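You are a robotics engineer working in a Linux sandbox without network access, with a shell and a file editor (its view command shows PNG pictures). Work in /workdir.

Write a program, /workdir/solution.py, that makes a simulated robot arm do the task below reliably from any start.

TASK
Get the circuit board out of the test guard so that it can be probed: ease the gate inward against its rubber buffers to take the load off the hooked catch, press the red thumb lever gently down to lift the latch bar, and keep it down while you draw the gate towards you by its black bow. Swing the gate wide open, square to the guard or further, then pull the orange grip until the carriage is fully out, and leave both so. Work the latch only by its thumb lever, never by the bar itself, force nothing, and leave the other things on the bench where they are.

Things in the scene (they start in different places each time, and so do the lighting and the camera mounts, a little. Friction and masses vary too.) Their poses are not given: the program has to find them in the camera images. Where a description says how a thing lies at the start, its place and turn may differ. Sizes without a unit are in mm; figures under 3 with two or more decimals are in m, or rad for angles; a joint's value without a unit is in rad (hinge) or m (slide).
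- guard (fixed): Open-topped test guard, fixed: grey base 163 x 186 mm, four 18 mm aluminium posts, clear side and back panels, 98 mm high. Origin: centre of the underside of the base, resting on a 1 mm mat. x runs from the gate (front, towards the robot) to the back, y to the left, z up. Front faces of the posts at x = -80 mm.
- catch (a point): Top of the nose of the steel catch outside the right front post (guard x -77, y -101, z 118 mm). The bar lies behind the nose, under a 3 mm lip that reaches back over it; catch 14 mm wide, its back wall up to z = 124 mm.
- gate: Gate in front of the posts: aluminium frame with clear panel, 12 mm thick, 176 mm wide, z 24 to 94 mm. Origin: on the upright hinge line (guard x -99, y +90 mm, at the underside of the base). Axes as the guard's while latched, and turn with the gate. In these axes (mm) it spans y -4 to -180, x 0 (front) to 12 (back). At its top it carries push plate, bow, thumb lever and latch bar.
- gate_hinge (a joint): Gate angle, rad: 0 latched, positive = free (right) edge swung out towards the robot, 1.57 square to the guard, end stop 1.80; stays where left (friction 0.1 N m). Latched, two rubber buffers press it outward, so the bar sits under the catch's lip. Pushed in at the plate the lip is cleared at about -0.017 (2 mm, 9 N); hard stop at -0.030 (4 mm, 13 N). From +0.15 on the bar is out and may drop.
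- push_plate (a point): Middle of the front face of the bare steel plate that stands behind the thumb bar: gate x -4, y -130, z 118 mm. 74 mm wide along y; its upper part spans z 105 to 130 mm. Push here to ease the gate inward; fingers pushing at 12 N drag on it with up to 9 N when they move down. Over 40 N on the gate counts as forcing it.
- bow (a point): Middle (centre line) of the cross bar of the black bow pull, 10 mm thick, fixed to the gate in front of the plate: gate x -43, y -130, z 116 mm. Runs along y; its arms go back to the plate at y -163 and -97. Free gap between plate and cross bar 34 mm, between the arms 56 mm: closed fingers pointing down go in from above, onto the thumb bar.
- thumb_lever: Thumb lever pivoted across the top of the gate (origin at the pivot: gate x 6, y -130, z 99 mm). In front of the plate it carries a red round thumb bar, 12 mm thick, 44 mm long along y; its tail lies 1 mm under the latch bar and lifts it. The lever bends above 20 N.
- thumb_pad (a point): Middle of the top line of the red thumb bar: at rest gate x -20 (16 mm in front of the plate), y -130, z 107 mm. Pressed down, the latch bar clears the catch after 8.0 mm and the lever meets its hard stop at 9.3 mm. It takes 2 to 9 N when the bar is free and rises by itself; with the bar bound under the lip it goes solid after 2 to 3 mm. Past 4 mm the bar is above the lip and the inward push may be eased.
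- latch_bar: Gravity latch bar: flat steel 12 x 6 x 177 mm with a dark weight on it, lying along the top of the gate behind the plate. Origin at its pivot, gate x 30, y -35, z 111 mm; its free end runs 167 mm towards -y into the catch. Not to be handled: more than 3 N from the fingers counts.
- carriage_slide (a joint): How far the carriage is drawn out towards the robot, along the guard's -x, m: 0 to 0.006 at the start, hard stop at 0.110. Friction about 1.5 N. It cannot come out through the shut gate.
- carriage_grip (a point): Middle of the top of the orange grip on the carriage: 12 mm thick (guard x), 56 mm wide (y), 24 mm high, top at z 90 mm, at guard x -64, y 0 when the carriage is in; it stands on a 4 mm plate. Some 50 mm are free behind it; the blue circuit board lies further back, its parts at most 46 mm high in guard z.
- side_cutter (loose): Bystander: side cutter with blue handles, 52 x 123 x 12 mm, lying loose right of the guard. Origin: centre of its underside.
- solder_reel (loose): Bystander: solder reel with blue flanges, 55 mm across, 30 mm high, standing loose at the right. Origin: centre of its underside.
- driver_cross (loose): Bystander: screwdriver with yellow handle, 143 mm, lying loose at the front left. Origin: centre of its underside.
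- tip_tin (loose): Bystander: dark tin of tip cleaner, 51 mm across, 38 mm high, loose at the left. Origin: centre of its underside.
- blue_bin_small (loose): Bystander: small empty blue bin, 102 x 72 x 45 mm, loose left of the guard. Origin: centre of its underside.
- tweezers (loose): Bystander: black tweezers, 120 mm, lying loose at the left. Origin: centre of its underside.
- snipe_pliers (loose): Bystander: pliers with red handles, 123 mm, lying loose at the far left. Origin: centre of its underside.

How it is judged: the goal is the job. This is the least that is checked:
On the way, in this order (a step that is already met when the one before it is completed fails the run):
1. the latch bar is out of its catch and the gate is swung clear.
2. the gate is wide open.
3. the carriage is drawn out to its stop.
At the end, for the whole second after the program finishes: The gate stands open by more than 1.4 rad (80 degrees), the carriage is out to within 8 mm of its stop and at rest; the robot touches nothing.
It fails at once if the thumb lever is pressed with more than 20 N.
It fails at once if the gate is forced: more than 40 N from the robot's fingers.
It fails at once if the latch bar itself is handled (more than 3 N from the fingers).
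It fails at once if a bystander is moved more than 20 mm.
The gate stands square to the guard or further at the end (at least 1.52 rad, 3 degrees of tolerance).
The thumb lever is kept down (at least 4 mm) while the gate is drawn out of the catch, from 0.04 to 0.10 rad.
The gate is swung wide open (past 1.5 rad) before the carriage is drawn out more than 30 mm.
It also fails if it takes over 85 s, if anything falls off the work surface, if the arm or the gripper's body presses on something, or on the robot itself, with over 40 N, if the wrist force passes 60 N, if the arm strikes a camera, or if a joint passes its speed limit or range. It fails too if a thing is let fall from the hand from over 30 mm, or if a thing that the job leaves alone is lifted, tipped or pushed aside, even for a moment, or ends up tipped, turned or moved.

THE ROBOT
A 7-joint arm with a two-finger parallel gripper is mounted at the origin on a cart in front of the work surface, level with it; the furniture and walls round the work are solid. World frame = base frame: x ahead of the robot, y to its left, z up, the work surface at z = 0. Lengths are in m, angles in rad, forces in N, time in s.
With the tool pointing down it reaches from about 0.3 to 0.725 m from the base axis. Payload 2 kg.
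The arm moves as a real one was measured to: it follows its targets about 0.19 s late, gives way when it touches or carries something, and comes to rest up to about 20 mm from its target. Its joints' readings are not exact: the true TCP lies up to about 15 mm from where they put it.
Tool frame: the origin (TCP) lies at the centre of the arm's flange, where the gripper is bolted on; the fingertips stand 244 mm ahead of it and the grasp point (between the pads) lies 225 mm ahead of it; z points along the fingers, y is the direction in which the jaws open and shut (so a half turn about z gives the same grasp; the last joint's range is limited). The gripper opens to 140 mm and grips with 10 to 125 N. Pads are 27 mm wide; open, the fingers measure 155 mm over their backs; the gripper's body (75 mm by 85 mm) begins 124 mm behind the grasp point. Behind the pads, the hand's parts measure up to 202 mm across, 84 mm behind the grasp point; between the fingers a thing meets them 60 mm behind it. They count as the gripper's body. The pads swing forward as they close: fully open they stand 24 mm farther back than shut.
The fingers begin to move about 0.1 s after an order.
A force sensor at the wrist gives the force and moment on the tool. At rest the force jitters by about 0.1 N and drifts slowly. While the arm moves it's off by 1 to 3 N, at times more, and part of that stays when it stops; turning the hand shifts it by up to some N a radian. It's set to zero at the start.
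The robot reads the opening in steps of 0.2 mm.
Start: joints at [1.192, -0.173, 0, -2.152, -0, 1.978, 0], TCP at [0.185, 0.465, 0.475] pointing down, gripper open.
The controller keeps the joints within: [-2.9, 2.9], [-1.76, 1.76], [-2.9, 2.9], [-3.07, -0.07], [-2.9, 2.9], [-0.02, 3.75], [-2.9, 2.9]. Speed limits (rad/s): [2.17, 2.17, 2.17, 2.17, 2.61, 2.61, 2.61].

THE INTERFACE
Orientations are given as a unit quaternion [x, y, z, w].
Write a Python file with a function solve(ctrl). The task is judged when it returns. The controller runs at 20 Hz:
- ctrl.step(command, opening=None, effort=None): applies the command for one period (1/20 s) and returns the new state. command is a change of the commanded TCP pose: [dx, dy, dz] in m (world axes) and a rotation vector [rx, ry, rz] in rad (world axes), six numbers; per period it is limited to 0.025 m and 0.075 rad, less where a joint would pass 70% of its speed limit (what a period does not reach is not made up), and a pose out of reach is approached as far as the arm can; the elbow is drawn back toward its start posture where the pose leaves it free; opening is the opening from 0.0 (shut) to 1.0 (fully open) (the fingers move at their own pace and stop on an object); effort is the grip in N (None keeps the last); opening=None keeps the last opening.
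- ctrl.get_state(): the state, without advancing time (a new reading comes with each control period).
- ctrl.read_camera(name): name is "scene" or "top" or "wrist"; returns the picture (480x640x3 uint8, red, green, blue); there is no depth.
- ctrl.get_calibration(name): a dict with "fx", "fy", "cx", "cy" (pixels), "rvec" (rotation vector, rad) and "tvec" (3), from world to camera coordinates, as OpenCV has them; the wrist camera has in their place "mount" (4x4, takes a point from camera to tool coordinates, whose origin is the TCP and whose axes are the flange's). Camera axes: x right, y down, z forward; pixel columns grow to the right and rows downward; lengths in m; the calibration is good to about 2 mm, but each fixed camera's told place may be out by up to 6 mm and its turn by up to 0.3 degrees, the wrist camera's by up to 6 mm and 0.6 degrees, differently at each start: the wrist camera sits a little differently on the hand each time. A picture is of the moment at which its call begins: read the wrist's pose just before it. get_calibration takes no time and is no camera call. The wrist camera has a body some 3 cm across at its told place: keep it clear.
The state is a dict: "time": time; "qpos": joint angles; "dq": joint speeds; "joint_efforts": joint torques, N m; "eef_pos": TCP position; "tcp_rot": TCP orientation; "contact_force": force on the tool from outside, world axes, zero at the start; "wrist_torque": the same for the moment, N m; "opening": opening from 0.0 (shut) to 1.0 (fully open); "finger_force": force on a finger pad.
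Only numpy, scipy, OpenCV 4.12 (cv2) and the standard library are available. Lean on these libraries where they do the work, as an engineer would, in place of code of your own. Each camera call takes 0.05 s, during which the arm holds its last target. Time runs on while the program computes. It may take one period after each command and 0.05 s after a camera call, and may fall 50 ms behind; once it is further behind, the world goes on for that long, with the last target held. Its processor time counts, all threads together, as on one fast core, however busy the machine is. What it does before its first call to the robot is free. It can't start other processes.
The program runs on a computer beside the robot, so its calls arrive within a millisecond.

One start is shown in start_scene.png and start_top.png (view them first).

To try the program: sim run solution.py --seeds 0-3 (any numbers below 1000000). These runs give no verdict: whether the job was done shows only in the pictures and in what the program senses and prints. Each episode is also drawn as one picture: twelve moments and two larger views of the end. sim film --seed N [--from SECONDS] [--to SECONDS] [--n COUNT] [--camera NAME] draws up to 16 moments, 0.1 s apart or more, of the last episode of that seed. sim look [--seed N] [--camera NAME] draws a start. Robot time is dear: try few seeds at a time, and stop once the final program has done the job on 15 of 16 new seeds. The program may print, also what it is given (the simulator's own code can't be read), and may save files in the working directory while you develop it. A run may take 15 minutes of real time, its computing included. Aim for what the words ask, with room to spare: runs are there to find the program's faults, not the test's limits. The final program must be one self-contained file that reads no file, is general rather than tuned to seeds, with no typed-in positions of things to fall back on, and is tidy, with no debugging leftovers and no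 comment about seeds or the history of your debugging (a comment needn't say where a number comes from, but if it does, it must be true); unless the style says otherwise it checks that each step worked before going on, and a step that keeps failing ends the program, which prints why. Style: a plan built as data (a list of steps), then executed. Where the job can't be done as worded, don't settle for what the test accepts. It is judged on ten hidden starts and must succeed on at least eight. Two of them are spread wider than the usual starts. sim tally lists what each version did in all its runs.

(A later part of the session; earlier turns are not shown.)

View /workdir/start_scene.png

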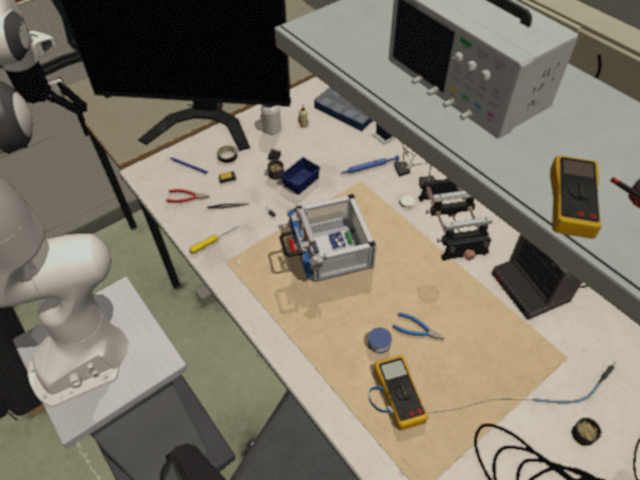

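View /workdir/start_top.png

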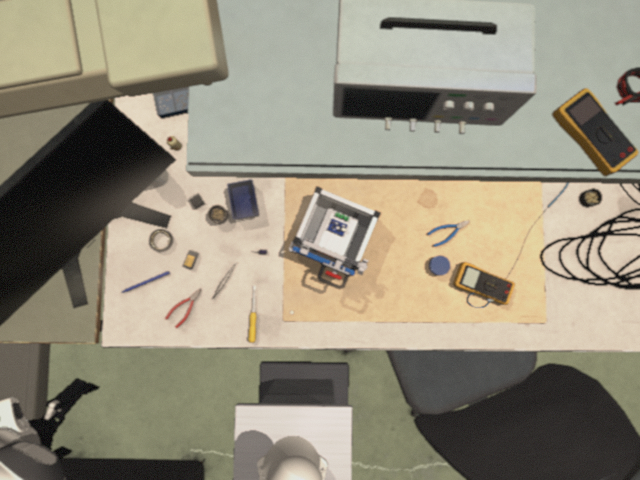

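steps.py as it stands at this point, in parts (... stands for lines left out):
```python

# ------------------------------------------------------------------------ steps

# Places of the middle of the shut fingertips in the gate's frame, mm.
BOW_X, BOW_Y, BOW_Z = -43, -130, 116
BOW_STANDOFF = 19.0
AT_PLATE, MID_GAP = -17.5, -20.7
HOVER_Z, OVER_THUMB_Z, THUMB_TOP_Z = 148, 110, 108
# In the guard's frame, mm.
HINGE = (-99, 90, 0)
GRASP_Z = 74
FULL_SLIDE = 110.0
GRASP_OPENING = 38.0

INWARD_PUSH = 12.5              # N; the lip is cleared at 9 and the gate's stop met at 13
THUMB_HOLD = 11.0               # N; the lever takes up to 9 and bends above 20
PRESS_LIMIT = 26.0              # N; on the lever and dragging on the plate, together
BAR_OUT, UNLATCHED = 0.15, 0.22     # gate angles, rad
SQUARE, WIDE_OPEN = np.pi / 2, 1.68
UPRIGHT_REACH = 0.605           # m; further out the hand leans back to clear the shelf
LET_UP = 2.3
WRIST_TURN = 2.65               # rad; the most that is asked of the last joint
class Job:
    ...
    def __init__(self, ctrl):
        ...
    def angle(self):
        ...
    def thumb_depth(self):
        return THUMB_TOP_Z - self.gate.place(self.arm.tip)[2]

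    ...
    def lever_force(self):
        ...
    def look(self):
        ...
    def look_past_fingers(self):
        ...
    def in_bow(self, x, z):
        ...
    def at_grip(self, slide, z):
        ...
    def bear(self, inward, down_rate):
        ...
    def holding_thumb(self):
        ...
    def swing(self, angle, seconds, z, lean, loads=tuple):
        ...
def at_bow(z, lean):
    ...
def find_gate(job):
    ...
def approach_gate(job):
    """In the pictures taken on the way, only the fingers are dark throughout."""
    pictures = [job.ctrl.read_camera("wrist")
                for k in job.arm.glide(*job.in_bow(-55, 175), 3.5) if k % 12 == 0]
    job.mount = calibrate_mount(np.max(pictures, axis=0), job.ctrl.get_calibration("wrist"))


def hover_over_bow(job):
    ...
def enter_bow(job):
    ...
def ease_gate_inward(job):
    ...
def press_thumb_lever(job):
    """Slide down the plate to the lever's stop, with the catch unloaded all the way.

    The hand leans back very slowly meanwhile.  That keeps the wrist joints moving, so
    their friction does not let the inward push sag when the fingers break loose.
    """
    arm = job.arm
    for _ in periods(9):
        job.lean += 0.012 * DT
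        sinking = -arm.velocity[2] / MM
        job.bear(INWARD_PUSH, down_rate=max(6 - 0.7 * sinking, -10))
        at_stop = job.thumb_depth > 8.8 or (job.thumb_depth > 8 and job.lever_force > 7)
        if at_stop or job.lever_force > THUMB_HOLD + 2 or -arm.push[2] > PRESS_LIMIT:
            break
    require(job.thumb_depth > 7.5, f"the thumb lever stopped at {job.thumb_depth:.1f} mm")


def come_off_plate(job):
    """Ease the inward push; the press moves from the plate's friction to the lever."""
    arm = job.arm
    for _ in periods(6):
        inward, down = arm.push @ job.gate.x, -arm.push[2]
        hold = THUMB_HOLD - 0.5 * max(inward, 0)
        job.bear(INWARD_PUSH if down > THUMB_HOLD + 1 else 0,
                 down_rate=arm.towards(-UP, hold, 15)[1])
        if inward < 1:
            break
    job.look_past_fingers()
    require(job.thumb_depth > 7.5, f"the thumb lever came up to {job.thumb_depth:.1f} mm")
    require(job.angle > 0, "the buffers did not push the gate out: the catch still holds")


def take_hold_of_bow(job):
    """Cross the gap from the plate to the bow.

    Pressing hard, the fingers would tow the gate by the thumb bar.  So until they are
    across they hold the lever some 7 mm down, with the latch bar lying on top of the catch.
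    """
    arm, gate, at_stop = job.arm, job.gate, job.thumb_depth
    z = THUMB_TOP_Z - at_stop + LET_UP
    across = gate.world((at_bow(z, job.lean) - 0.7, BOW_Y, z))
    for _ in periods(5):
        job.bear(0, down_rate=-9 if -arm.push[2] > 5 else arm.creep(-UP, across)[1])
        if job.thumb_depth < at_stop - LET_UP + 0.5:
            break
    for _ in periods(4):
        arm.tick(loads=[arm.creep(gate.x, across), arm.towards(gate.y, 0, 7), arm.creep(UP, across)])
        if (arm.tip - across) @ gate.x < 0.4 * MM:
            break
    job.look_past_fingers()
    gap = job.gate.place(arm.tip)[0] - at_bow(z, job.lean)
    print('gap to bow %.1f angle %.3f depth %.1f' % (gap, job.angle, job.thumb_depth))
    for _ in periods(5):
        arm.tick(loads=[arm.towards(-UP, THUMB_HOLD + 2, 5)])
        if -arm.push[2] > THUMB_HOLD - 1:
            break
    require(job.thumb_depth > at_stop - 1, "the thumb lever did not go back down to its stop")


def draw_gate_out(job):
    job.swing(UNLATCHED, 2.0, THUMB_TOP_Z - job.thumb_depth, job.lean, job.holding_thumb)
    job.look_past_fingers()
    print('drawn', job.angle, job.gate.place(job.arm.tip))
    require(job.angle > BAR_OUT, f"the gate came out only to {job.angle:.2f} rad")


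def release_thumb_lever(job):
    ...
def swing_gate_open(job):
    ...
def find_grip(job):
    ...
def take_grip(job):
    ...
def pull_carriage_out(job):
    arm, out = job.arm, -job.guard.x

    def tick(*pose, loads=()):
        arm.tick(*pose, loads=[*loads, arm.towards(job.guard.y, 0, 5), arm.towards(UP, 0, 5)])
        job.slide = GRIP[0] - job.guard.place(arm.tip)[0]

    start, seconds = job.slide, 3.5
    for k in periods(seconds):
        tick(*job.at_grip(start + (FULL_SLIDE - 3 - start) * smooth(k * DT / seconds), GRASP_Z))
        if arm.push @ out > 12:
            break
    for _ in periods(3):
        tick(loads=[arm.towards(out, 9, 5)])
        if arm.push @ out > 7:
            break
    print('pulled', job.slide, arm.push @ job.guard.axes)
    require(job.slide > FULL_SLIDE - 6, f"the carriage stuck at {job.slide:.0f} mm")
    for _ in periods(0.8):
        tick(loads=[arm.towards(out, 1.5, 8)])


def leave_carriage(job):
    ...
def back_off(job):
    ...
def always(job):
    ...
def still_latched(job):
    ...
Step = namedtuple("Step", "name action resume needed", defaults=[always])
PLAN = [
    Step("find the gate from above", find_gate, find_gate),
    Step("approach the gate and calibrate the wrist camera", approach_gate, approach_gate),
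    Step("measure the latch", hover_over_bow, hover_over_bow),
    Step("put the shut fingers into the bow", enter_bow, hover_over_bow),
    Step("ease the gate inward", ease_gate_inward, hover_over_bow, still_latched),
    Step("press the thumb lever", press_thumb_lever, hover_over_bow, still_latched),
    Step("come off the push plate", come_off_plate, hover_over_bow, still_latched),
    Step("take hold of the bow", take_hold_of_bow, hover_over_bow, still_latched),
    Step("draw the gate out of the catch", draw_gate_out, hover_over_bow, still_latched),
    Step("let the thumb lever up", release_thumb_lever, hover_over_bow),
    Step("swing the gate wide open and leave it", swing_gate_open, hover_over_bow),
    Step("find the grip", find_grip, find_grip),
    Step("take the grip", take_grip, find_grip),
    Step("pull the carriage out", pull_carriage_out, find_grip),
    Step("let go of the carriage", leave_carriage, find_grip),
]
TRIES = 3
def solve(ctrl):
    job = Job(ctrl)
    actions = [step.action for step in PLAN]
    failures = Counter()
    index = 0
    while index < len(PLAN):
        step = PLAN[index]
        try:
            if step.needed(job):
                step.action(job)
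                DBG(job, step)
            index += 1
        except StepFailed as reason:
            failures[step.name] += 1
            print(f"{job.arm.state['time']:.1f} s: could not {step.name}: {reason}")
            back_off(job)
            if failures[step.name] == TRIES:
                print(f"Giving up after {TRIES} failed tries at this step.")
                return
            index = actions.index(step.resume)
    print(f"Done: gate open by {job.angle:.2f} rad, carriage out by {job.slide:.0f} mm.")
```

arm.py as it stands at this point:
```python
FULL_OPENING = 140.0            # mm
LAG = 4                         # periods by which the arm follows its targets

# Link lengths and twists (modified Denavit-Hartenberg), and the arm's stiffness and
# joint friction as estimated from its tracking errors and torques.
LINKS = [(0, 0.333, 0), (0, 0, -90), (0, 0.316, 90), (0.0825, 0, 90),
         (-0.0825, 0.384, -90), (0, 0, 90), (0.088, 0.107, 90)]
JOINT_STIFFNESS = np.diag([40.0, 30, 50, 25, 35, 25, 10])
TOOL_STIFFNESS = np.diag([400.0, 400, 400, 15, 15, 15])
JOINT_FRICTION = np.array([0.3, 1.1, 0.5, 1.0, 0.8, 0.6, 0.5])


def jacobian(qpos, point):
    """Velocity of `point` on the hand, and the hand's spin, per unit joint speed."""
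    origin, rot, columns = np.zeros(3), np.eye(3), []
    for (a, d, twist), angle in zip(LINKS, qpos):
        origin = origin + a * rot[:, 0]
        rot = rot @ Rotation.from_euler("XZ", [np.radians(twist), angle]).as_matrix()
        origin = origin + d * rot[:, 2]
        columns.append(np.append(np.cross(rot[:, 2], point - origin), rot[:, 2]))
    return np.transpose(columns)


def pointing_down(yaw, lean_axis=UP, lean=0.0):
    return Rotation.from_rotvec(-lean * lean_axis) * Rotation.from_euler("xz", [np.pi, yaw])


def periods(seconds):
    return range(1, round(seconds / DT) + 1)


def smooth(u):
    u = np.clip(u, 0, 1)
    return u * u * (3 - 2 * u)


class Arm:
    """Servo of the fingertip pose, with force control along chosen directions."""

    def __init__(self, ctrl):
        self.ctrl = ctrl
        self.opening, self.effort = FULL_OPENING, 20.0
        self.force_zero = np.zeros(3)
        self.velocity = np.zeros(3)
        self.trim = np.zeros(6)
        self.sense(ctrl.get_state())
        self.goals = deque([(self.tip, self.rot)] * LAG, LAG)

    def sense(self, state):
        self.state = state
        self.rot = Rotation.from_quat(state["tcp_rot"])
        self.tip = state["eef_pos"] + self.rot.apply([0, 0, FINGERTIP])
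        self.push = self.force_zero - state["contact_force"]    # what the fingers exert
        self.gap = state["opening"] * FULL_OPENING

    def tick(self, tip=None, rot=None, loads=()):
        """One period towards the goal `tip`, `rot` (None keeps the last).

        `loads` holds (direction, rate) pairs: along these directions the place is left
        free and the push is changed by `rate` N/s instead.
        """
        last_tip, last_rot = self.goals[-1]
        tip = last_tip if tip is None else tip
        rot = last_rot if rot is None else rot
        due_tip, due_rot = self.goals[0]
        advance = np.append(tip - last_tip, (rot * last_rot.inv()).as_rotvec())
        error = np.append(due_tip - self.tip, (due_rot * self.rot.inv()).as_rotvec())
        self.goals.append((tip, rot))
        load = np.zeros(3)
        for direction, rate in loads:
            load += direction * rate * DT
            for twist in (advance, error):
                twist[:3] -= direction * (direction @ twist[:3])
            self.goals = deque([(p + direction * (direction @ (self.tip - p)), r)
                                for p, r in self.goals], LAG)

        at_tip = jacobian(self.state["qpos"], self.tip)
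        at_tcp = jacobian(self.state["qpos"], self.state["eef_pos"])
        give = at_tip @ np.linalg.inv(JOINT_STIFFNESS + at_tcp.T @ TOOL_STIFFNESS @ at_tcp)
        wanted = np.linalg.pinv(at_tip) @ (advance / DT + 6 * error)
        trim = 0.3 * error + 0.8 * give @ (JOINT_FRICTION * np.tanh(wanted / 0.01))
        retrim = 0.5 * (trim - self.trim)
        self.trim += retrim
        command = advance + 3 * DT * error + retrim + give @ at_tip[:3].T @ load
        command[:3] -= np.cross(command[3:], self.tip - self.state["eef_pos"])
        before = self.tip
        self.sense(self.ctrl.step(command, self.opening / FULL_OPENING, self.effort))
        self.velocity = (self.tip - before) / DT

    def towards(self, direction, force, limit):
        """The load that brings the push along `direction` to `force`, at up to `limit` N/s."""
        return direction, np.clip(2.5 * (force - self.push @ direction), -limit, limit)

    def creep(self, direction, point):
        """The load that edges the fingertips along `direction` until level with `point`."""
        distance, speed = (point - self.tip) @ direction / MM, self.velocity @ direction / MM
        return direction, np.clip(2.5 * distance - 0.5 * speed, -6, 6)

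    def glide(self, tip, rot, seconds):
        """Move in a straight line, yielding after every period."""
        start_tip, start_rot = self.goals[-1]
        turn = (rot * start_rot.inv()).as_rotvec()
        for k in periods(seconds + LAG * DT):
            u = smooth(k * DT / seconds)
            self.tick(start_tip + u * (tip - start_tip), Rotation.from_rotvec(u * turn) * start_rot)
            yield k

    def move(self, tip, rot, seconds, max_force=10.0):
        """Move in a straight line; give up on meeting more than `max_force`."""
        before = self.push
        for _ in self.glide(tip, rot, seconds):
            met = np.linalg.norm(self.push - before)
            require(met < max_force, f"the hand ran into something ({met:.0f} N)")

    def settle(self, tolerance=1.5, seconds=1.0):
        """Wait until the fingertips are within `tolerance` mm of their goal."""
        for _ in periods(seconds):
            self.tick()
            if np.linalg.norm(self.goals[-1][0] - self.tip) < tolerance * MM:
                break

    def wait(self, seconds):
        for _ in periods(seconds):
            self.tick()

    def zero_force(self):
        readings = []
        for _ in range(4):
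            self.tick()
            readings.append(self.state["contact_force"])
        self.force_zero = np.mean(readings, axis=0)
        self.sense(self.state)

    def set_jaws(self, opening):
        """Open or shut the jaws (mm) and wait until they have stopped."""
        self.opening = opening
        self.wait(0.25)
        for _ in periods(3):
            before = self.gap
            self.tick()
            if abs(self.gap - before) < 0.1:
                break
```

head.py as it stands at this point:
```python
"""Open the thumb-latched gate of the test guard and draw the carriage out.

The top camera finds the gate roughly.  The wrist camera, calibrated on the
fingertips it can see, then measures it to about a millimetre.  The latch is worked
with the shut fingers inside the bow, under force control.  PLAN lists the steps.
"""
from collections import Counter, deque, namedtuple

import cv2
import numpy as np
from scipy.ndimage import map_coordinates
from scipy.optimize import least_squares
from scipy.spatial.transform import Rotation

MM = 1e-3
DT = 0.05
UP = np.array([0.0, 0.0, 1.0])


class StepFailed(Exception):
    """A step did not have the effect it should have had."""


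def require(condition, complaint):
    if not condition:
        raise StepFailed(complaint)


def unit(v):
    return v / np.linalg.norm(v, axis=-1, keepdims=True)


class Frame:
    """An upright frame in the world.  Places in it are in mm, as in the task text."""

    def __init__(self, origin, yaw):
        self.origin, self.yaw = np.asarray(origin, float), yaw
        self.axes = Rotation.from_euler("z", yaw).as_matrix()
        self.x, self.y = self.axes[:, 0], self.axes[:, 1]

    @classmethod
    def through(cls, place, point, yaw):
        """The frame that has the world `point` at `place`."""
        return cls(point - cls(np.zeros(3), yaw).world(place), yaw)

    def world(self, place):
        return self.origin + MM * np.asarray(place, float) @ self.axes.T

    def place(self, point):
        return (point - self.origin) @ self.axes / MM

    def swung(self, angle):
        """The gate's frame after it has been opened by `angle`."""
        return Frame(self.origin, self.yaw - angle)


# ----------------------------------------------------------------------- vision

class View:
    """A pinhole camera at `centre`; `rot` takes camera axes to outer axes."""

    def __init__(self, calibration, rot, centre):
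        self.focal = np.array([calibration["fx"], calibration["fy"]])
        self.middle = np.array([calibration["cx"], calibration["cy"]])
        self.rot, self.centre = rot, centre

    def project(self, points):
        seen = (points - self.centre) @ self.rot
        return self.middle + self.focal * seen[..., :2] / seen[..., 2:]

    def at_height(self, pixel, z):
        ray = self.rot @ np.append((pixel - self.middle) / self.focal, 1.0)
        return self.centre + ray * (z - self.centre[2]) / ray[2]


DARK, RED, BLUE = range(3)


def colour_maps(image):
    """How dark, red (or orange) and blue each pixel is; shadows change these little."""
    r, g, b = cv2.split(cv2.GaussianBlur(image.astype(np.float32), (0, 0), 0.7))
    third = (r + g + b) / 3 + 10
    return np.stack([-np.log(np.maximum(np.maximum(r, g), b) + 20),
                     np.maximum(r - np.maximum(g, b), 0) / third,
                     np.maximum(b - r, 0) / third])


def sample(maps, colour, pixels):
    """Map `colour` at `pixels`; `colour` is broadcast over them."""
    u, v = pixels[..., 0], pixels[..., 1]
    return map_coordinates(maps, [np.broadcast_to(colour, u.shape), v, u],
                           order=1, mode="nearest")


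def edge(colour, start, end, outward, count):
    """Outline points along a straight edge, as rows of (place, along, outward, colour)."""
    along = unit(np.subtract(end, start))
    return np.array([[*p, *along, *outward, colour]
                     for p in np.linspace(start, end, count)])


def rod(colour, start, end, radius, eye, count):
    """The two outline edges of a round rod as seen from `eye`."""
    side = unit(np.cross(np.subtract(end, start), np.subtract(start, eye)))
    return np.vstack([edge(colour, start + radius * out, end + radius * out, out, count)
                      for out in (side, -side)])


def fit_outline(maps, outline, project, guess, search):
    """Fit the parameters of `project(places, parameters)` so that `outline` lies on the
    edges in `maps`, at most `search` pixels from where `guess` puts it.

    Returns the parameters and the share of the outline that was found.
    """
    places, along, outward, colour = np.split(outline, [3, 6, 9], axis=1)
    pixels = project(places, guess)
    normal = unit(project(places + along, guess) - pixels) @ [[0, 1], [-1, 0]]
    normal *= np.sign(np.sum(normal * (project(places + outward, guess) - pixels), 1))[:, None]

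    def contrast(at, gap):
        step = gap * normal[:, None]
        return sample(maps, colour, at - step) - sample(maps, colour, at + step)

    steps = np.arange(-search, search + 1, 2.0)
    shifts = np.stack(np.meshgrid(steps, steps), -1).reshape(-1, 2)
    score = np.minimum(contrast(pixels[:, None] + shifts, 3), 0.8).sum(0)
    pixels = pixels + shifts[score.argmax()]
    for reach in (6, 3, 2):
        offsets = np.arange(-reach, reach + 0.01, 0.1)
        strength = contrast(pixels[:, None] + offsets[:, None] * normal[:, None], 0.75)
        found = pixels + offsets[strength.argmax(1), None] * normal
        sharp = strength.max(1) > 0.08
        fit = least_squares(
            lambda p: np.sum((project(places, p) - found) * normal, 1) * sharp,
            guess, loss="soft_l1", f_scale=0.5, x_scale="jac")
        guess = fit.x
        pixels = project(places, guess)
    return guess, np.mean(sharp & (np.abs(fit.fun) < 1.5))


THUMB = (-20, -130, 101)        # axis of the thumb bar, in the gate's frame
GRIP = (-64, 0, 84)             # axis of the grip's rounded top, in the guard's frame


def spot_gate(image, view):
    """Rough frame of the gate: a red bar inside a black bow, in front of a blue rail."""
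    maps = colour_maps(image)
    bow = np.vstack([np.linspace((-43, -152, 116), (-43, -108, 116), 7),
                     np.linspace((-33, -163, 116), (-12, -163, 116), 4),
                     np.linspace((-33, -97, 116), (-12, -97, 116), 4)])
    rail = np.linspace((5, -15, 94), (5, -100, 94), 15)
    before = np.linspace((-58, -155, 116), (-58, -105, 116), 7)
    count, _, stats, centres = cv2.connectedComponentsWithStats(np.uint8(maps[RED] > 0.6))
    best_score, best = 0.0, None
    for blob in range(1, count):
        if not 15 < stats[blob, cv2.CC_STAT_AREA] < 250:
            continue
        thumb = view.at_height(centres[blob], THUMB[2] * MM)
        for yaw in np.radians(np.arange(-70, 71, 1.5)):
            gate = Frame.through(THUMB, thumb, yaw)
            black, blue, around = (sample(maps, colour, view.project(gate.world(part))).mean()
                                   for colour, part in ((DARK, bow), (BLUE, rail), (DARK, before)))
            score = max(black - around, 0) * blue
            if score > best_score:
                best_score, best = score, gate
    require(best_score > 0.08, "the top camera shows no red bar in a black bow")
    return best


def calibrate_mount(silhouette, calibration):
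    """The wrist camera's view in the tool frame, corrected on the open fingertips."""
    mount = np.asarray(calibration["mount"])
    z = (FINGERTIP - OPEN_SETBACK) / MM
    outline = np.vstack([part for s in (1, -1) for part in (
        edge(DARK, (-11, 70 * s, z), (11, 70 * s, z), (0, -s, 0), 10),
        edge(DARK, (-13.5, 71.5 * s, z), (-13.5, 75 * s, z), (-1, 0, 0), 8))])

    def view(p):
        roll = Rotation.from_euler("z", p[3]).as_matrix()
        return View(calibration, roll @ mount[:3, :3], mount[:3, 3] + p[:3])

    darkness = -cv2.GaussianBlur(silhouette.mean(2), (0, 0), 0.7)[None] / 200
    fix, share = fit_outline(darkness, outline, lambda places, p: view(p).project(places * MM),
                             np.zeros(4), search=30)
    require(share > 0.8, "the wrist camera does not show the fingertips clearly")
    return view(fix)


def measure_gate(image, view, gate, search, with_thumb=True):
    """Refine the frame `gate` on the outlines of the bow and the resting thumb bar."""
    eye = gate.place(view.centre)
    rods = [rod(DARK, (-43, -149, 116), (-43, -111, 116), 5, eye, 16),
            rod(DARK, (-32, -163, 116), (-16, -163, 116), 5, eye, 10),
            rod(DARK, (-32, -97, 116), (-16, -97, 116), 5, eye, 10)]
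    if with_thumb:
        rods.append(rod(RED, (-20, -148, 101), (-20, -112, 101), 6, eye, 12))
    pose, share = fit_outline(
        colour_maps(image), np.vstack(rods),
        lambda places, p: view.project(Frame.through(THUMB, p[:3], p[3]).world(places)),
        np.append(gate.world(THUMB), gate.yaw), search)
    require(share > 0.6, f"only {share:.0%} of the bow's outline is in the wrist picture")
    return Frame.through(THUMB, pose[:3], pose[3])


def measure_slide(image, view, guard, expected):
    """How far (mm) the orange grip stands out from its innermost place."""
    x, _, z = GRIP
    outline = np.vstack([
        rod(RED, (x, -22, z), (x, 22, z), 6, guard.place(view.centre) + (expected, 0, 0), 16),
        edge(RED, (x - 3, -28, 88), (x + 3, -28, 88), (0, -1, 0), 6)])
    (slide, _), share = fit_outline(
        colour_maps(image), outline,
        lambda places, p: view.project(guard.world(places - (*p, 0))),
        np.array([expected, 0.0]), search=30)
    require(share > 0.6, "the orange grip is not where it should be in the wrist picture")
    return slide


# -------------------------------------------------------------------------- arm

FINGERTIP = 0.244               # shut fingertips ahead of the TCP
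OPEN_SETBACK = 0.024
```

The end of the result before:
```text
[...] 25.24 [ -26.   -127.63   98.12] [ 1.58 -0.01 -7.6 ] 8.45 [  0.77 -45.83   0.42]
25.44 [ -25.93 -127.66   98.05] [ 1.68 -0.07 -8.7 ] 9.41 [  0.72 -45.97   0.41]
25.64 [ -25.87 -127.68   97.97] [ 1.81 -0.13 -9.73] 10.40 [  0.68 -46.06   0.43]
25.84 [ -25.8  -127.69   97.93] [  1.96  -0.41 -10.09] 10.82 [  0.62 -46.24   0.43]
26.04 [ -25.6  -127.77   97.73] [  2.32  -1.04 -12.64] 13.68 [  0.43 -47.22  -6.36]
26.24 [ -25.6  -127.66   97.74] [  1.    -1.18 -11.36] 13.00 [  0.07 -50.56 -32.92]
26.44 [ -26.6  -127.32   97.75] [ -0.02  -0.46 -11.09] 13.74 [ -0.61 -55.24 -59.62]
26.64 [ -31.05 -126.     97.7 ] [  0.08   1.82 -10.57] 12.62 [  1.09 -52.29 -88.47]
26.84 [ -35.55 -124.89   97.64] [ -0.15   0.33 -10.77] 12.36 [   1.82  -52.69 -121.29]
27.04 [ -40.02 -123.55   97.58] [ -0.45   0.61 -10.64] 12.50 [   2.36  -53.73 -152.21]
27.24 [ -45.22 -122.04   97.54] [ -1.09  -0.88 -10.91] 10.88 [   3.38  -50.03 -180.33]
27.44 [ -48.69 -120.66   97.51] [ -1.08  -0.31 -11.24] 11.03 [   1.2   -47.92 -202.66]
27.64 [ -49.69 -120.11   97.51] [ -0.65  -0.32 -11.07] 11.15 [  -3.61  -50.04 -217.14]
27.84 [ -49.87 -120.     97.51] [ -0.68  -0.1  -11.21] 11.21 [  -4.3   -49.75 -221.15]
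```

```bash
cd /workdir; python3 - <<'E'
import re
s=open('steps.py').read()
a=s.index('# Places of the middle');b=s.index('class Job')
s=s[:a]+'''# In the gate's frame, mm.
BOW_X, BOW_Y, BOW_Z = -43, -130, 116    # middle of the bow's cross bar
BOW_STANDOFF = 19.0                     # from there to the middle of fingers that touch it
AT_PLATE, MID_GAP = -17.5, -20.7        # x of the fingertips' middle
HOVER_Z, OVER_THUMB_Z, ON_THUMB_Z = 148, 110, 108   # their height
# In the guard's frame, mm.
HINGE = (-99, 90, 0)
GRASP_Z = 74
FULL_SLIDE = 110.0

GRASP_OPENING = 38.0            # mm
LET_UP = 2.3                    # mm of the lever's travel, while crossing to the bow
INWARD_PUSH = 12.5              # N; the lip is cleared at 9 and the gate's stop met at 13
THUMB_HOLD = 11.0               # N; the lever takes up to 9 and bends above 20
PRESS_LIMIT = 26.0              # N; on the lever and dragging on the plate, together
BAR_OUT, UNLATCHED = 0.15, 0.22         # gate angles, rad
SQUARE, WIDE_OPEN = np.pi / 2, 1.68
UPRIGHT_REACH = 0.605           # m; at a grip further out the hand leans, to clear the shelf
WRIST_TURN = 2.65               # rad; the most that is asked of the last joint


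'''+s[b:]
s=s.replace("THUMB_TOP_Z","ON_THUMB_Z").replace("job.in_bow(-55, 175)","job.in_bow(-55, HOVER_Z + 10)")
s=s.replace("job.thumb_depth > 8.8 or (job.thumb_depth > 8 and","job.thumb_depth > 9.1 or (job.thumb_depth > 7.8 and").replace("job.thumb_depth > 7.5, f","job.thumb_depth > 7, f")
s=s.replace('''    job.look_past_fingers()
    gap = job.gate.place(arm.tip)[0] - at_bow(z, job.lean)
''','''    for _ in periods(0.3):
        arm.tick(loads=[(gate.x, 0), (gate.y, 0), arm.creep(UP, across)])
    job.look_past_fingers()
    gap = job.gate.place(arm.tip)[0] - at_bow(z, job.lean)
    if gap > 1.5:               # letting the lever up to try again would drop the bar
        print(f"Note: the gate followed the fingers; they are {gap:.1f} mm short of the bow.")
''')
s=s.replace('''came out only to {job.angle:.2f} rad")
''','''came out only to {job.angle:.2f} rad")
    require(job.thumb_depth > 7, f"the thumb lever came up to {job.thumb_depth:.1f} mm")
''')
s=s.replace('''    for _ in periods(0.8):
        tick(loads=[arm.towards(out, 1.5, 8)])
''','''    for _ in periods(2):
        tick(loads=[arm.towards(out, 0, 8)])
        if arm.push @ out < 3:
            break
''')
s=s.replace("    arm, start, seconds","    arm, start, seconds")
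s=re.sub(r"\n *print\('[^\n]*","",s).replace("                DBG(job, step)\n","")
open('steps.py','w').write(s)
r=open('arm.py').read()
r=r.replace('''# Link lengths and twists (modified Denavit-Hartenberg), and the arm's stiffness and
# joint friction as estimated from its tracking errors and torques.''','''# Link lengths and twists (modified Denavit-Hartenberg), and the arm's approximate
# stiffness and joint friction.''')
r=r.replace('''        self.opening, self.effort = FULL_OPENING, 20.0''','''        self.opening = FULL_OPENING''').replace("self.effort","GRIP_FORCE").replace("LAG = 4 ","GRIP_FORCE = 20.0               # N\nLAG = 4 ")
r=r.replace('''        at_tip = jacobian(''','''        # `give` is the shift of the target that adds a unit of torque at each joint.
        at_tip = jacobian(''').replace('''        wanted = np''','''        # A PI law on the pose error, helped by most of each joint's friction.
        wanted = np''').replace("def pointing_down(yaw, lean_axis=UP, lean=0.0):",'def pointing_down(yaw, lean_axis, lean):\n    """The hand\'s orientation, turned to `yaw` and leaning back about `lean_axis`."""')
open('arm.py','w').write(r)
h=open('head.py').read()
h=h.replace("OPEN_SETBACK = 0.024\n","").replace("FINGERTIP = 0.244               # shut fingertips ahead of the TCP\n","")
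h=h.replace("UP = np.array([0.0, 0.0, 1.0])\n","UP = np.array([0.0, 0.0, 1.0])\nFINGERTIP = 0.244               # m; shut fingertips ahead of the TCP\nOPEN_SETBACK = 0.024            # m; open ones stand this much further back\n")
open('head.py','w').write(h)
E
cat head.py arm.py steps.py > solution.py; awk 'length>100{print FILENAME": "FNR}' solution.py; sed -n '/^# ---.* arm/,$p' solution.py
cat > inj.py <<'E'

import sys
G=globals()
def once(action,name,value):
    i=[s.action for s in PLAN].index(action);orig=G[name];used=[]
    def f(job):
        if not used: G[name]=value
        used.append(1)
        try: action(job)
        finally: G[name]=orig
    PLAN[i]=PLAN[i]._replace(action=f)
E
cat > wrap2.py <<'E'
_solve=solve
def solve(ctrl):
    import pickle
    log=[]
    class P:
        def step(s,c,o=None,e=None):
            st=ctrl.step(c,o,e);log.append((st,0));return st
        def __getattr__(s,n): return getattr(ctrl,n)
    _solve(P())
    pickle.dump((0,log,0),open('/workdir/d/run_%s.pkl'%TAG,'wb'))
E
(cat solution.py inj.py; echo "TAG='a';once(ease_gate_inward,'INWARD_PUSH',8.5);once(press_thumb_lever,'INWARD_PUSH',5.0)"; cat wrap2.py) > fa.py
(cat solution.py inj.py; echo "TAG='b';once(swing_gate_open,'WIDE_OPEN',1.2);once(take_grip,'GRASP_Z',100)"; cat wrap2.py) > fb.py
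sim run fa.py --seeds 7; sim run fb.py --seeds 11
```

```text
solution.py: 576
# -------------------------------------------------------------------------- arm

FULL_OPENING = 140.0            # mm
GRIP_FORCE = 20.0               # N
LAG = 4                         # periods by which the arm follows its targets

# Link lengths and twists (modified Denavit-Hartenberg), and the arm's approximate
# stiffness and joint friction.
LINKS = [(0, 0.333, 0), (0, 0, -90), (0, 0.316, 90), (0.0825, 0, 90),
         (-0.0825, 0.384, -90), (0, 0, 90), (0.088, 0.107, 90)]
JOINT_STIFFNESS = np.diag([40.0, 30, 50, 25, 35, 25, 10])
TOOL_STIFFNESS = np.diag([400.0, 400, 400, 15, 15, 15])
JOINT_FRICTION = np.array([0.3, 1.1, 0.5, 1.0, 0.8, 0.6, 0.5])


def jacobian(qpos, point):
    """Velocity of `point` on the hand, and the hand's spin, per unit joint speed."""
    origin, rot, columns = np.zeros(3), np.eye(3), []
    for (a, d, twist), angle in zip(LINKS, qpos):
        origin = origin + a * rot[:, 0]
        rot = rot @ Rotation.from_euler("XZ", [np.radians(twist), angle]).as_matrix()
        origin = origin + d * rot[:, 2]
        columns.append(np.append(np.cross(rot[:, 2], point - origin), rot[:, 2]))
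    return np.transpose(columns)


def pointing_down(yaw, lean_axis, lean):
    """The hand's orientation, turned to `yaw` and leaning back about `lean_axis`."""
    return Rotation.from_rotvec(-lean * lean_axis) * Rotation.from_euler("xz", [np.pi, yaw])


def periods(seconds):
    return range(1, round(seconds / DT) + 1)


def smooth(u):
    u = np.clip(u, 0, 1)
    return u * u * (3 - 2 * u)


class Arm:
    """Servo of the fingertip pose, with force control along chosen directions."""

    def __init__(self, ctrl):
        self.ctrl = ctrl
        self.opening = FULL_OPENING
        self.force_zero = np.zeros(3)
        self.velocity = np.zeros(3)
        self.trim = np.zeros(6)
        self.sense(ctrl.get_state())
        self.goals = deque([(self.tip, self.rot)] * LAG, LAG)

    def sense(self, state):
        self.state = state
        self.rot = Rotation.from_quat(state["tcp_rot"])
        self.tip = state["eef_pos"] + self.rot.apply([0, 0, FINGERTIP])
        self.push = self.force_zero - state["contact_force"]    # what the fingers exert
        self.gap = state["opening"] * FULL_OPENING

    def tick(self, tip=None, rot=None, loads=()):
        """One period towards the goal `tip`, `rot` (None keeps the last).

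        `loads` holds (direction, rate) pairs: along these directions the place is left
        free and the push is changed by `rate` N/s instead.
        """
        last_tip, last_rot = self.goals[-1]
        tip = last_tip if tip is None else tip
        rot = last_rot if rot is None else rot
        due_tip, due_rot = self.goals[0]
        advance = np.append(tip - last_tip, (rot * last_rot.inv()).as_rotvec())
        error = np.append(due_tip - self.tip, (due_rot * self.rot.inv()).as_rotvec())
        self.goals.append((tip, rot))
        load = np.zeros(3)
        for direction, rate in loads:
            load += direction * rate * DT
            for twist in (advance, error):
                twist[:3] -= direction * (direction @ twist[:3])
            self.goals = deque([(p + direction * (direction @ (self.tip - p)), r)
                                for p, r in self.goals], LAG)

        # `give` is the shift of the target that adds a unit of torque at each joint.
        at_tip = jacobian(self.state["qpos"], self.tip)
        at_tcp = jacobian(self.state["qpos"], self.state["eef_pos"])
        give = at_tip @ np.linalg.inv(JOINT_STIFFNESS + at_tcp.T @ TOOL_STIFFNESS @ at_tcp)
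        # A PI law on the pose error, helped by most of each joint's friction.
        wanted = np.linalg.pinv(at_tip) @ (advance / DT + 6 * error)
        trim = 0.3 * error + 0.8 * give @ (JOINT_FRICTION * np.tanh(wanted / 0.01))
        retrim = 0.5 * (trim - self.trim)
        self.trim += retrim
        command = advance + 3 * DT * error + retrim + give @ at_tip[:3].T @ load
        command[:3] -= np.cross(command[3:], self.tip - self.state["eef_pos"])
        before = self.tip
        self.sense(self.ctrl.step(command, self.opening / FULL_OPENING, GRIP_FORCE))
        self.velocity = (self.tip - before) / DT

    def towards(self, direction, force, limit):
        """The load that brings the push along `direction` to `force`, at up to `limit` N/s."""
        return direction, np.clip(2.5 * (force - self.push @ direction), -limit, limit)

    def creep(self, direction, point):
        """The load that edges the fingertips along `direction` until level with `point`."""
        distance, speed = (point - self.tip) @ direction / MM, self.velocity @ direction / MM
        return direction, np.clip(2.5 * distance - 0.5 * speed, -6, 6)

    def glide(self, tip, rot, seconds):
        """Move in a straight line, yielding after every period."""
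        start_tip, start_rot = self.goals[-1]
        turn = (rot * start_rot.inv()).as_rotvec()
        for k in periods(seconds + LAG * DT):
            u = smooth(k * DT / seconds)
            self.tick(start_tip + u * (tip - start_tip), Rotation.from_rotvec(u * turn) * start_rot)
            yield k

    def move(self, tip, rot, seconds, max_force=10.0):
        """Move in a straight line; give up on meeting more than `max_force`."""
        before = self.push
        for _ in self.glide(tip, rot, seconds):
            met = np.linalg.norm(self.push - before)
            require(met < max_force, f"the hand ran into something ({met:.0f} N)")

    def settle(self, tolerance=1.5, seconds=1.0):
        """Wait until the fingertips are within `tolerance` mm of their goal."""
        for _ in periods(seconds):
            self.tick()
            if np.linalg.norm(self.goals[-1][0] - self.tip) < tolerance * MM:
                break

    def wait(self, seconds):
        for _ in periods(seconds):
            self.tick()

    def zero_force(self):
        readings = []
        for _ in range(4):
            self.tick()
            readings.append(self.state["contact_force"])
        self.force_zero = np.mean(readings, axis=0)
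        self.sense(self.state)

    def set_jaws(self, opening):
        """Open or shut the jaws (mm) and wait until they have stopped."""
        self.opening = opening
        self.wait(0.25)
        for _ in periods(3):
            before = self.gap
            self.tick()
            if abs(self.gap - before) < 0.1:
                break


# ------------------------------------------------------------------------ steps

# In the gate's frame, mm.
BOW_X, BOW_Y, BOW_Z = -43, -130, 116    # middle of the bow's cross bar
BOW_STANDOFF = 19.0                     # from there to the middle of fingers that touch it
AT_PLATE, MID_GAP = -17.5, -20.7        # x of the fingertips' middle
HOVER_Z, OVER_THUMB_Z, ON_THUMB_Z = 148, 110, 108   # their height
# In the guard's frame, mm.
HINGE = (-99, 90, 0)
GRASP_Z = 74
FULL_SLIDE = 110.0

GRASP_OPENING = 38.0            # mm
LET_UP = 2.3                    # mm of the lever's travel, while crossing to the bow
INWARD_PUSH = 12.5              # N; the lip is cleared at 9 and the gate's stop met at 13
THUMB_HOLD = 11.0               # N; the lever takes up to 9 and bends above 20
PRESS_LIMIT = 26.0              # N; on the lever and dragging on the plate, together
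BAR_OUT, UNLATCHED = 0.15, 0.22         # gate angles, rad
SQUARE, WIDE_OPEN = np.pi / 2, 1.68
UPRIGHT_REACH = 0.605           # m; at a grip further out the hand leans, to clear the shelf
WRIST_TURN = 2.65               # rad; the most that is asked of the last joint


class Job:
    """The robot, and what has been found out about the scene so far."""

    def __init__(self, ctrl):
        self.ctrl = ctrl
        self.arm = Arm(ctrl)
        self.mount = None       # the wrist camera's view in the tool frame
        self.gate = None        # the gate's frame now
        self.shut = None        # the gate's frame while latched
        self.guard = None
        self.lean = 0.0         # of the hand in the bow, rad
        self.slide = 0.0        # of the carriage, mm

    @property
    def angle(self):
        return self.shut.yaw - self.gate.yaw

    @property
    def thumb_depth(self):
        return ON_THUMB_Z - self.gate.place(self.arm.tip)[2]

    @property
    def lever_force(self):
        """The press on the thumb lever while the fingers also push on the plate.

        The pads feel only forces square to their surface, so not the drag on the plate.
        """
        on_pads, on_plate = 2 * self.arm.state["finger_force"], self.arm.push @ self.gate.x
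        return np.sqrt(max(on_pads ** 2 - on_plate ** 2, 0))

    def look(self):
        """A wrist picture and the view it was taken from."""
        state = self.ctrl.get_state()
        image = self.ctrl.read_camera("wrist")
        rot = Rotation.from_quat(state["tcp_rot"]).as_matrix()
        return image, View(self.ctrl.get_calibration("wrist"), rot @ self.mount.rot,
                           state["eef_pos"] + rot @ self.mount.centre)

    def look_past_fingers(self):
        """With the fingers in the bow, take the gate's angle from where the bow is seen."""
        seen = measure_gate(*self.look(), self.gate, search=24, with_thumb=False)
        x, y, _ = self.gate.place(seen.world(THUMB))
        self.gate = self.gate.swung(np.arctan2(THUMB[1], THUMB[0]) - np.arctan2(y, x))

    def in_bow(self, x, z):
        """Hand pose in or over the bow, square to the gate as far as the wrist turns."""
        tip = self.gate.world((x, BOW_Y, z))
        yaw = max(self.gate.yaw, np.arctan2(tip[1], tip[0]) - WRIST_TURN)
        return tip, pointing_down(yaw, self.gate.y, self.lean)

    def at_grip(self, slide, z):
        """Hand pose at or over the grip, with the jaws across its thickness."""
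        lean = max(self.guard.world(GRIP)[0] - UPRIGHT_REACH, 0) / 0.3
        return (self.guard.world((GRIP[0] - slide, GRIP[1], z)),
                pointing_down(self.guard.yaw - np.pi / 2, self.guard.y, lean))

    def bear(self, inward, down_rate):
        """One period of working towards `inward` N on the gate and none sideways,
        while the downward press changes by `down_rate` N/s."""
        arm = self.arm
        arm.tick(rot=pointing_down(self.shut.yaw, self.shut.y, self.lean),
                 loads=[arm.towards(self.gate.x, inward, 7), arm.towards(self.gate.y, 0, 7),
                        (-UP, down_rate)])

    def holding_thumb(self):
        """The loads that keep the thumb lever down without straining the hinge."""
        return [self.arm.towards(-UP, THUMB_HOLD, 7), self.arm.towards(self.gate.y, 0, 7)]

    def swing(self, angle, seconds, z, lean, loads=tuple):
        """Lead the gate round to `angle` by the bow; the hand takes on `lean` early on."""
        gate, turn, start = self.gate, angle - self.angle, self.lean
        for k in periods(seconds + LAG * DT):
            self.gate = gate.swung(turn * smooth(k * DT / seconds))
            self.lean = start + (lean - start) * smooth(2.2 * k * DT / seconds)
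            self.arm.tick(*self.in_bow(at_bow(z, self.lean), z), loads=loads())
            resistance = np.linalg.norm(self.arm.push[:2])
            require(resistance < 12, f"the gate resists with {resistance:.0f} N")


def at_bow(z, lean):
    """Gate x of the fingertips' middle at height `z` when the fingers touch the bow."""
    return BOW_X + (BOW_Z - z) * np.tan(lean) + BOW_STANDOFF / np.cos(lean)


def find_gate(job):
    calibration = job.ctrl.get_calibration("top")
    rot = Rotation.from_rotvec(calibration["rvec"]).as_matrix().T
    job.gate = spot_gate(job.ctrl.read_camera("top"),
                         View(calibration, rot, -rot @ calibration["tvec"]))


def approach_gate(job):
    """In the pictures taken on the way, only the fingers are dark throughout."""
    pictures = [job.ctrl.read_camera("wrist")
                for k in job.arm.glide(*job.in_bow(-55, HOVER_Z + 10), 3.5) if k % 12 == 0]
    job.mount = calibrate_mount(np.max(pictures, axis=0), job.ctrl.get_calibration("wrist"))


def hover_over_bow(job):
    arm = job.arm
    arm.wait(0.3)
    job.gate = measure_gate(*job.look(), job.gate, search=70)
    arm.move(*job.in_bow(MID_GAP, HOVER_Z), 1.5)
    arm.settle()
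    job.gate = measure_gate(*job.look(), job.gate, search=12)
    if job.shut is None:
        job.shut = job.gate
        job.guard = Frame.through(HINGE, job.gate.origin, job.gate.yaw)


def enter_bow(job):
    arm = job.arm
    arm.set_jaws(0)
    tip, rot = job.in_bow(MID_GAP, OVER_THUMB_Z)
    arm.move(tip, rot, 2.3, max_force=5)
    miss = np.linalg.norm(arm.tip - tip) / MM
    require(miss < 4, f"the fingers stopped {miss:.0f} mm from their place in the bow")
    arm.zero_force()


def ease_gate_inward(job):
    arm = job.arm
    for _ in arm.glide(*job.in_bow(AT_PLATE + 1, OVER_THUMB_Z), 0.7):
        if arm.push @ job.gate.x > 2:
            break
    for _ in periods(5):
        job.bear(INWARD_PUSH, down_rate=arm.towards(-UP, 0, 7)[1])
        travel = job.shut.place(arm.tip)[0] - AT_PLATE
        require(travel < 8, "the fingers did not meet the push plate")
        if arm.push @ job.gate.x > INWARD_PUSH - 1:
            require(travel > 1, "the gate did not give way to the push")
            job.gate = job.shut
            return
    raise StepFailed("the push on the plate did not build up")


def press_thumb_lever(job):
    """Slide down the plate to the lever's stop, with the catch unloaded all the way.

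    The hand leans back very slowly meanwhile.  That keeps the wrist joints moving, so
    their friction does not let the inward push sag when the fingers break loose.
    """
    arm = job.arm
    for _ in periods(9):
        job.lean += 0.012 * DT
        sinking = -arm.velocity[2] / MM
        job.bear(INWARD_PUSH, down_rate=max(6 - 0.7 * sinking, -10))
        at_stop = job.thumb_depth > 9.1 or (job.thumb_depth > 7.8 and job.lever_force > 7)
        if at_stop or job.lever_force > THUMB_HOLD + 2 or -arm.push[2] > PRESS_LIMIT:
            break
    require(job.thumb_depth > 7, f"the thumb lever stopped at {job.thumb_depth:.1f} mm")


def come_off_plate(job):
    """Ease the inward push; the press moves from the plate's friction to the lever."""
    arm = job.arm
    for _ in periods(6):
        inward, down = arm.push @ job.gate.x, -arm.push[2]
        hold = THUMB_HOLD - 0.5 * max(inward, 0)
        job.bear(INWARD_PUSH if down > THUMB_HOLD + 1 else 0,
                 down_rate=arm.towards(-UP, hold, 15)[1])
        if inward < 1:
            break
    job.look_past_fingers()
    require(job.thumb_depth > 7, f"the thumb lever came up to {job.thumb_depth:.1f} mm")
    require(job.angle > 0, "the buffers did not push the gate out: the catch still holds")


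def take_hold_of_bow(job):
    """Cross the gap from the plate to the bow.

    Pressing hard, the fingers would tow the gate by the thumb bar.  So until they are
    across they hold the lever some 7 mm down, with the latch bar lying on top of the catch.
    """
    arm, gate, at_stop = job.arm, job.gate, job.thumb_depth
    z = ON_THUMB_Z - at_stop + LET_UP
    across = gate.world((at_bow(z, job.lean) - 0.7, BOW_Y, z))
    for _ in periods(5):
        job.bear(0, down_rate=-9 if -arm.push[2] > 5 else arm.creep(-UP, across)[1])
        if job.thumb_depth < at_stop - LET_UP + 0.5:
            break
    for _ in periods(4):
        arm.tick(loads=[arm.creep(gate.x, across), arm.towards(gate.y, 0, 7), arm.creep(UP, across)])
        if (arm.tip - across) @ gate.x < 0.4 * MM:
            break
    for _ in periods(0.3):
        arm.tick(loads=[(gate.x, 0), (gate.y, 0), arm.creep(UP, across)])
    job.look_past_fingers()
    gap = job.gate.place(arm.tip)[0] - at_bow(z, job.lean)
    if gap > 1.5:               # letting the lever up to try again would drop the bar
        print(f"Note: the gate followed the fingers; they are {gap:.1f} mm short of the bow.")
    for _ in periods(5):
        arm.tick(loads=[arm.towards(-UP, THUMB_HOLD + 2, 5)])
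        if -arm.push[2] > THUMB_HOLD - 1:
            break
    require(job.thumb_depth > at_stop - 1, "the thumb lever did not go back down to its stop")


def draw_gate_out(job):
    job.swing(UNLATCHED, 2.0, ON_THUMB_Z - job.thumb_depth, job.lean, job.holding_thumb)
    job.look_past_fingers()
    require(job.angle > BAR_OUT, f"the gate came out only to {job.angle:.2f} rad")
    require(job.thumb_depth > 7, f"the thumb lever came up to {job.thumb_depth:.1f} mm")


def release_thumb_lever(job):
    arm, at_stop = job.arm, job.thumb_depth
    for _ in periods(3):
        if job.thumb_depth < max(at_stop - 1.2, 1):
            break
        arm.tick(loads=[(UP, 7), arm.towards(job.gate.y, 0, 7)])
    arm.move(*job.in_bow(at_bow(OVER_THUMB_Z, job.lean), OVER_THUMB_Z), 1.2)
    arm.settle()
    require(job.thumb_depth < 1, "the fingers did not come up from the thumb lever")


def swing_gate_open(job):
    arm = job.arm
    job.swing(WIDE_OPEN, 5.0, OVER_THUMB_Z, lean=0.0)
    arm.move(*job.in_bow(MID_GAP, OVER_THUMB_Z + 2), 0.6)
    arm.move(*job.in_bow(MID_GAP, HOVER_Z + 5), 1.5)
    arm.set_jaws(FULL_OPENING)
    job.gate = measure_gate(*job.look(), job.gate, search=40)
    require(job.angle > SQUARE + 0.02, f"the gate stands open only by {job.angle:.2f} rad")


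def find_grip(job):
    job.arm.move(*job.at_grip(job.slide, HOVER_Z + 5), 2.5)
    job.arm.settle()
    job.slide = measure_slide(*job.look(), job.guard, job.slide)


def take_grip(job):
    arm = job.arm
    arm.set_jaws(GRASP_OPENING)
    arm.move(*job.at_grip(job.slide, GRASP_Z), 2.3, max_force=6)
    arm.settle()
    arm.zero_force()
    arm.set_jaws(0)
    require(8 < arm.gap < 20, f"the jaws closed to {arm.gap:.0f} mm, not on the grip")


def pull_carriage_out(job):
    arm, out = job.arm, -job.guard.x

    def tick(*pose, loads=()):
        arm.tick(*pose, loads=[*loads, arm.towards(job.guard.y, 0, 5), arm.towards(UP, 0, 5)])
        job.slide = GRIP[0] - job.guard.place(arm.tip)[0]

    start, seconds = job.slide, 3.5
    for k in periods(seconds):
        tick(*job.at_grip(start + (FULL_SLIDE - 3 - start) * smooth(k * DT / seconds), GRASP_Z))
        if arm.push @ out > 12:
            break
    for _ in periods(3):
        tick(loads=[arm.towards(out, 9, 5)])
        if arm.push @ out > 7:
            break
    require(job.slide > FULL_SLIDE - 6, f"the carriage stuck at {job.slide:.0f} mm")
    for _ in periods(2):
        tick(loads=[arm.towards(out, 0, 8)])
        if arm.push @ out < 3:
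            break


def leave_carriage(job):
    arm = job.arm
    arm.set_jaws(GRASP_OPENING)
    arm.move(*job.at_grip(job.slide, HOVER_Z + 5), 1.8)
    arm.set_jaws(FULL_OPENING)
    job.slide = measure_slide(*job.look(), job.guard, job.slide)
    require(job.slide > FULL_SLIDE - 5, f"the carriage is out by only {job.slide:.0f} mm")


def back_off(job):
    """After a failed step: take the load off, lift the hand clear and open it."""
    arm = job.arm
    job.lean = 0.0
    if job.shut is None or job.shut.place(arm.tip)[2] > HOVER_Z - 5:
        arm.set_jaws(FULL_OPENING)
        return
    for _ in periods(4):
        if np.linalg.norm(arm.push) < 4:
            break
        arm.tick(loads=[arm.towards(axis, 0, 8) for axis in np.eye(3)])
    if job.shut.place(arm.tip)[2] < GRIP[2] + 6:
        arm.set_jaws(GRASP_OPENING)
    clear = np.append(arm.tip[:2], job.shut.world((0, 0, HOVER_Z + 5))[2])
    for _ in arm.glide(clear, arm.goals[-1][1], 2.0):
        pass
    arm.set_jaws(FULL_OPENING)


# ------------------------------------------------------------------------- plan

def always(job):
    return True


def still_latched(job):
    return job.angle < BAR_OUT


# A step raises StepFailed if it finds that it has not worked.  The hand then backs off
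# and the plan resumes at the step whose action is `resume`.
Step = namedtuple("Step", "name action resume needed", defaults=[always])

PLAN = [
    Step("find the gate from above", find_gate, find_gate),
    Step("approach the gate and calibrate the wrist camera", approach_gate, approach_gate),
    Step("measure the latch", hover_over_bow, hover_over_bow),
    Step("put the shut fingers into the bow", enter_bow, hover_over_bow),
    Step("ease the gate inward", ease_gate_inward, hover_over_bow, still_latched),
    Step("press the thumb lever", press_thumb_lever, hover_over_bow, still_latched),
    Step("come off the push plate", come_off_plate, hover_over_bow, still_latched),
    Step("take hold of the bow", take_hold_of_bow, hover_over_bow, still_latched),
    Step("draw the gate out of the catch", draw_gate_out, hover_over_bow, still_latched),
    Step("let the thumb lever up", release_thumb_lever, hover_over_bow),
    Step("swing the gate wide open and leave it", swing_gate_open, hover_over_bow),
    Step("find the grip", find_grip, find_grip),
    Step("take the grip", take_grip, find_grip),
    Step("pull the carriage out", pull_carriage_out, find_grip),
    Step("let go of the carriage", leave_carriage, find_grip),
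]
TRIES = 3


def solve(ctrl):
    job = Job(ctrl)
    actions = [step.action for step in PLAN]
    failures = Counter()
    index = 0
    while index < len(PLAN):
        step = PLAN[index]
        try:
            if step.needed(job):
                step.action(job)
            index += 1
        except StepFailed as reason:
            failures[step.name] += 1
            print(f"{job.arm.state['time']:.1f} s: could not {step.name}: {reason}")
            back_off(job)
            if failures[step.name] == TRIES:
                print(f"Giving up after {TRIES} failed tries at this step.")
                return
            index = actions.index(step.resume)
    print(f"Done: gate open by {job.angle:.2f} rad, carriage out by {job.slide:.0f} mm.")
seed 7: ran (84.55 s, 0.2 s of it while the program computed)
  peaks (forces smoothed over 0.04 s; joint_speed as a share of its limit): {'wrist_N': 18.64, 'joint_speed': 0.3}
  printed:
    12.3 s: could not ease the gate inward: the gate did not give way to the push
    27.6 s: could not press the thumb lever: the thumb lever stopped at 2.5 mm
    Done: gate open by 1.67 rad, carriage out by 110 mm.
seed 7 drawn, picture: /workdir/pics/film_16_7.png
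1 run
seed 11: ran (82.98 s, 0.33 s of it while the program computed)
  peaks (forces smoothed over 0.04 s; joint_speed as a share of its limit): {'wrist_N': 19.27, 'joint_speed': 0.35}
  printed:
    39.8 s: could not swing the gate wide open and leave it: the gate stands open only by 1.20 rad
    63.4 s: could not take the grip: the jaws closed to 0 mm, not on the grip
    Done: gate open by 1.67 rad, carriage out by 109 mm.
seed 11 drawn, picture: /workdir/pics/film_17_11.png
1 run
```

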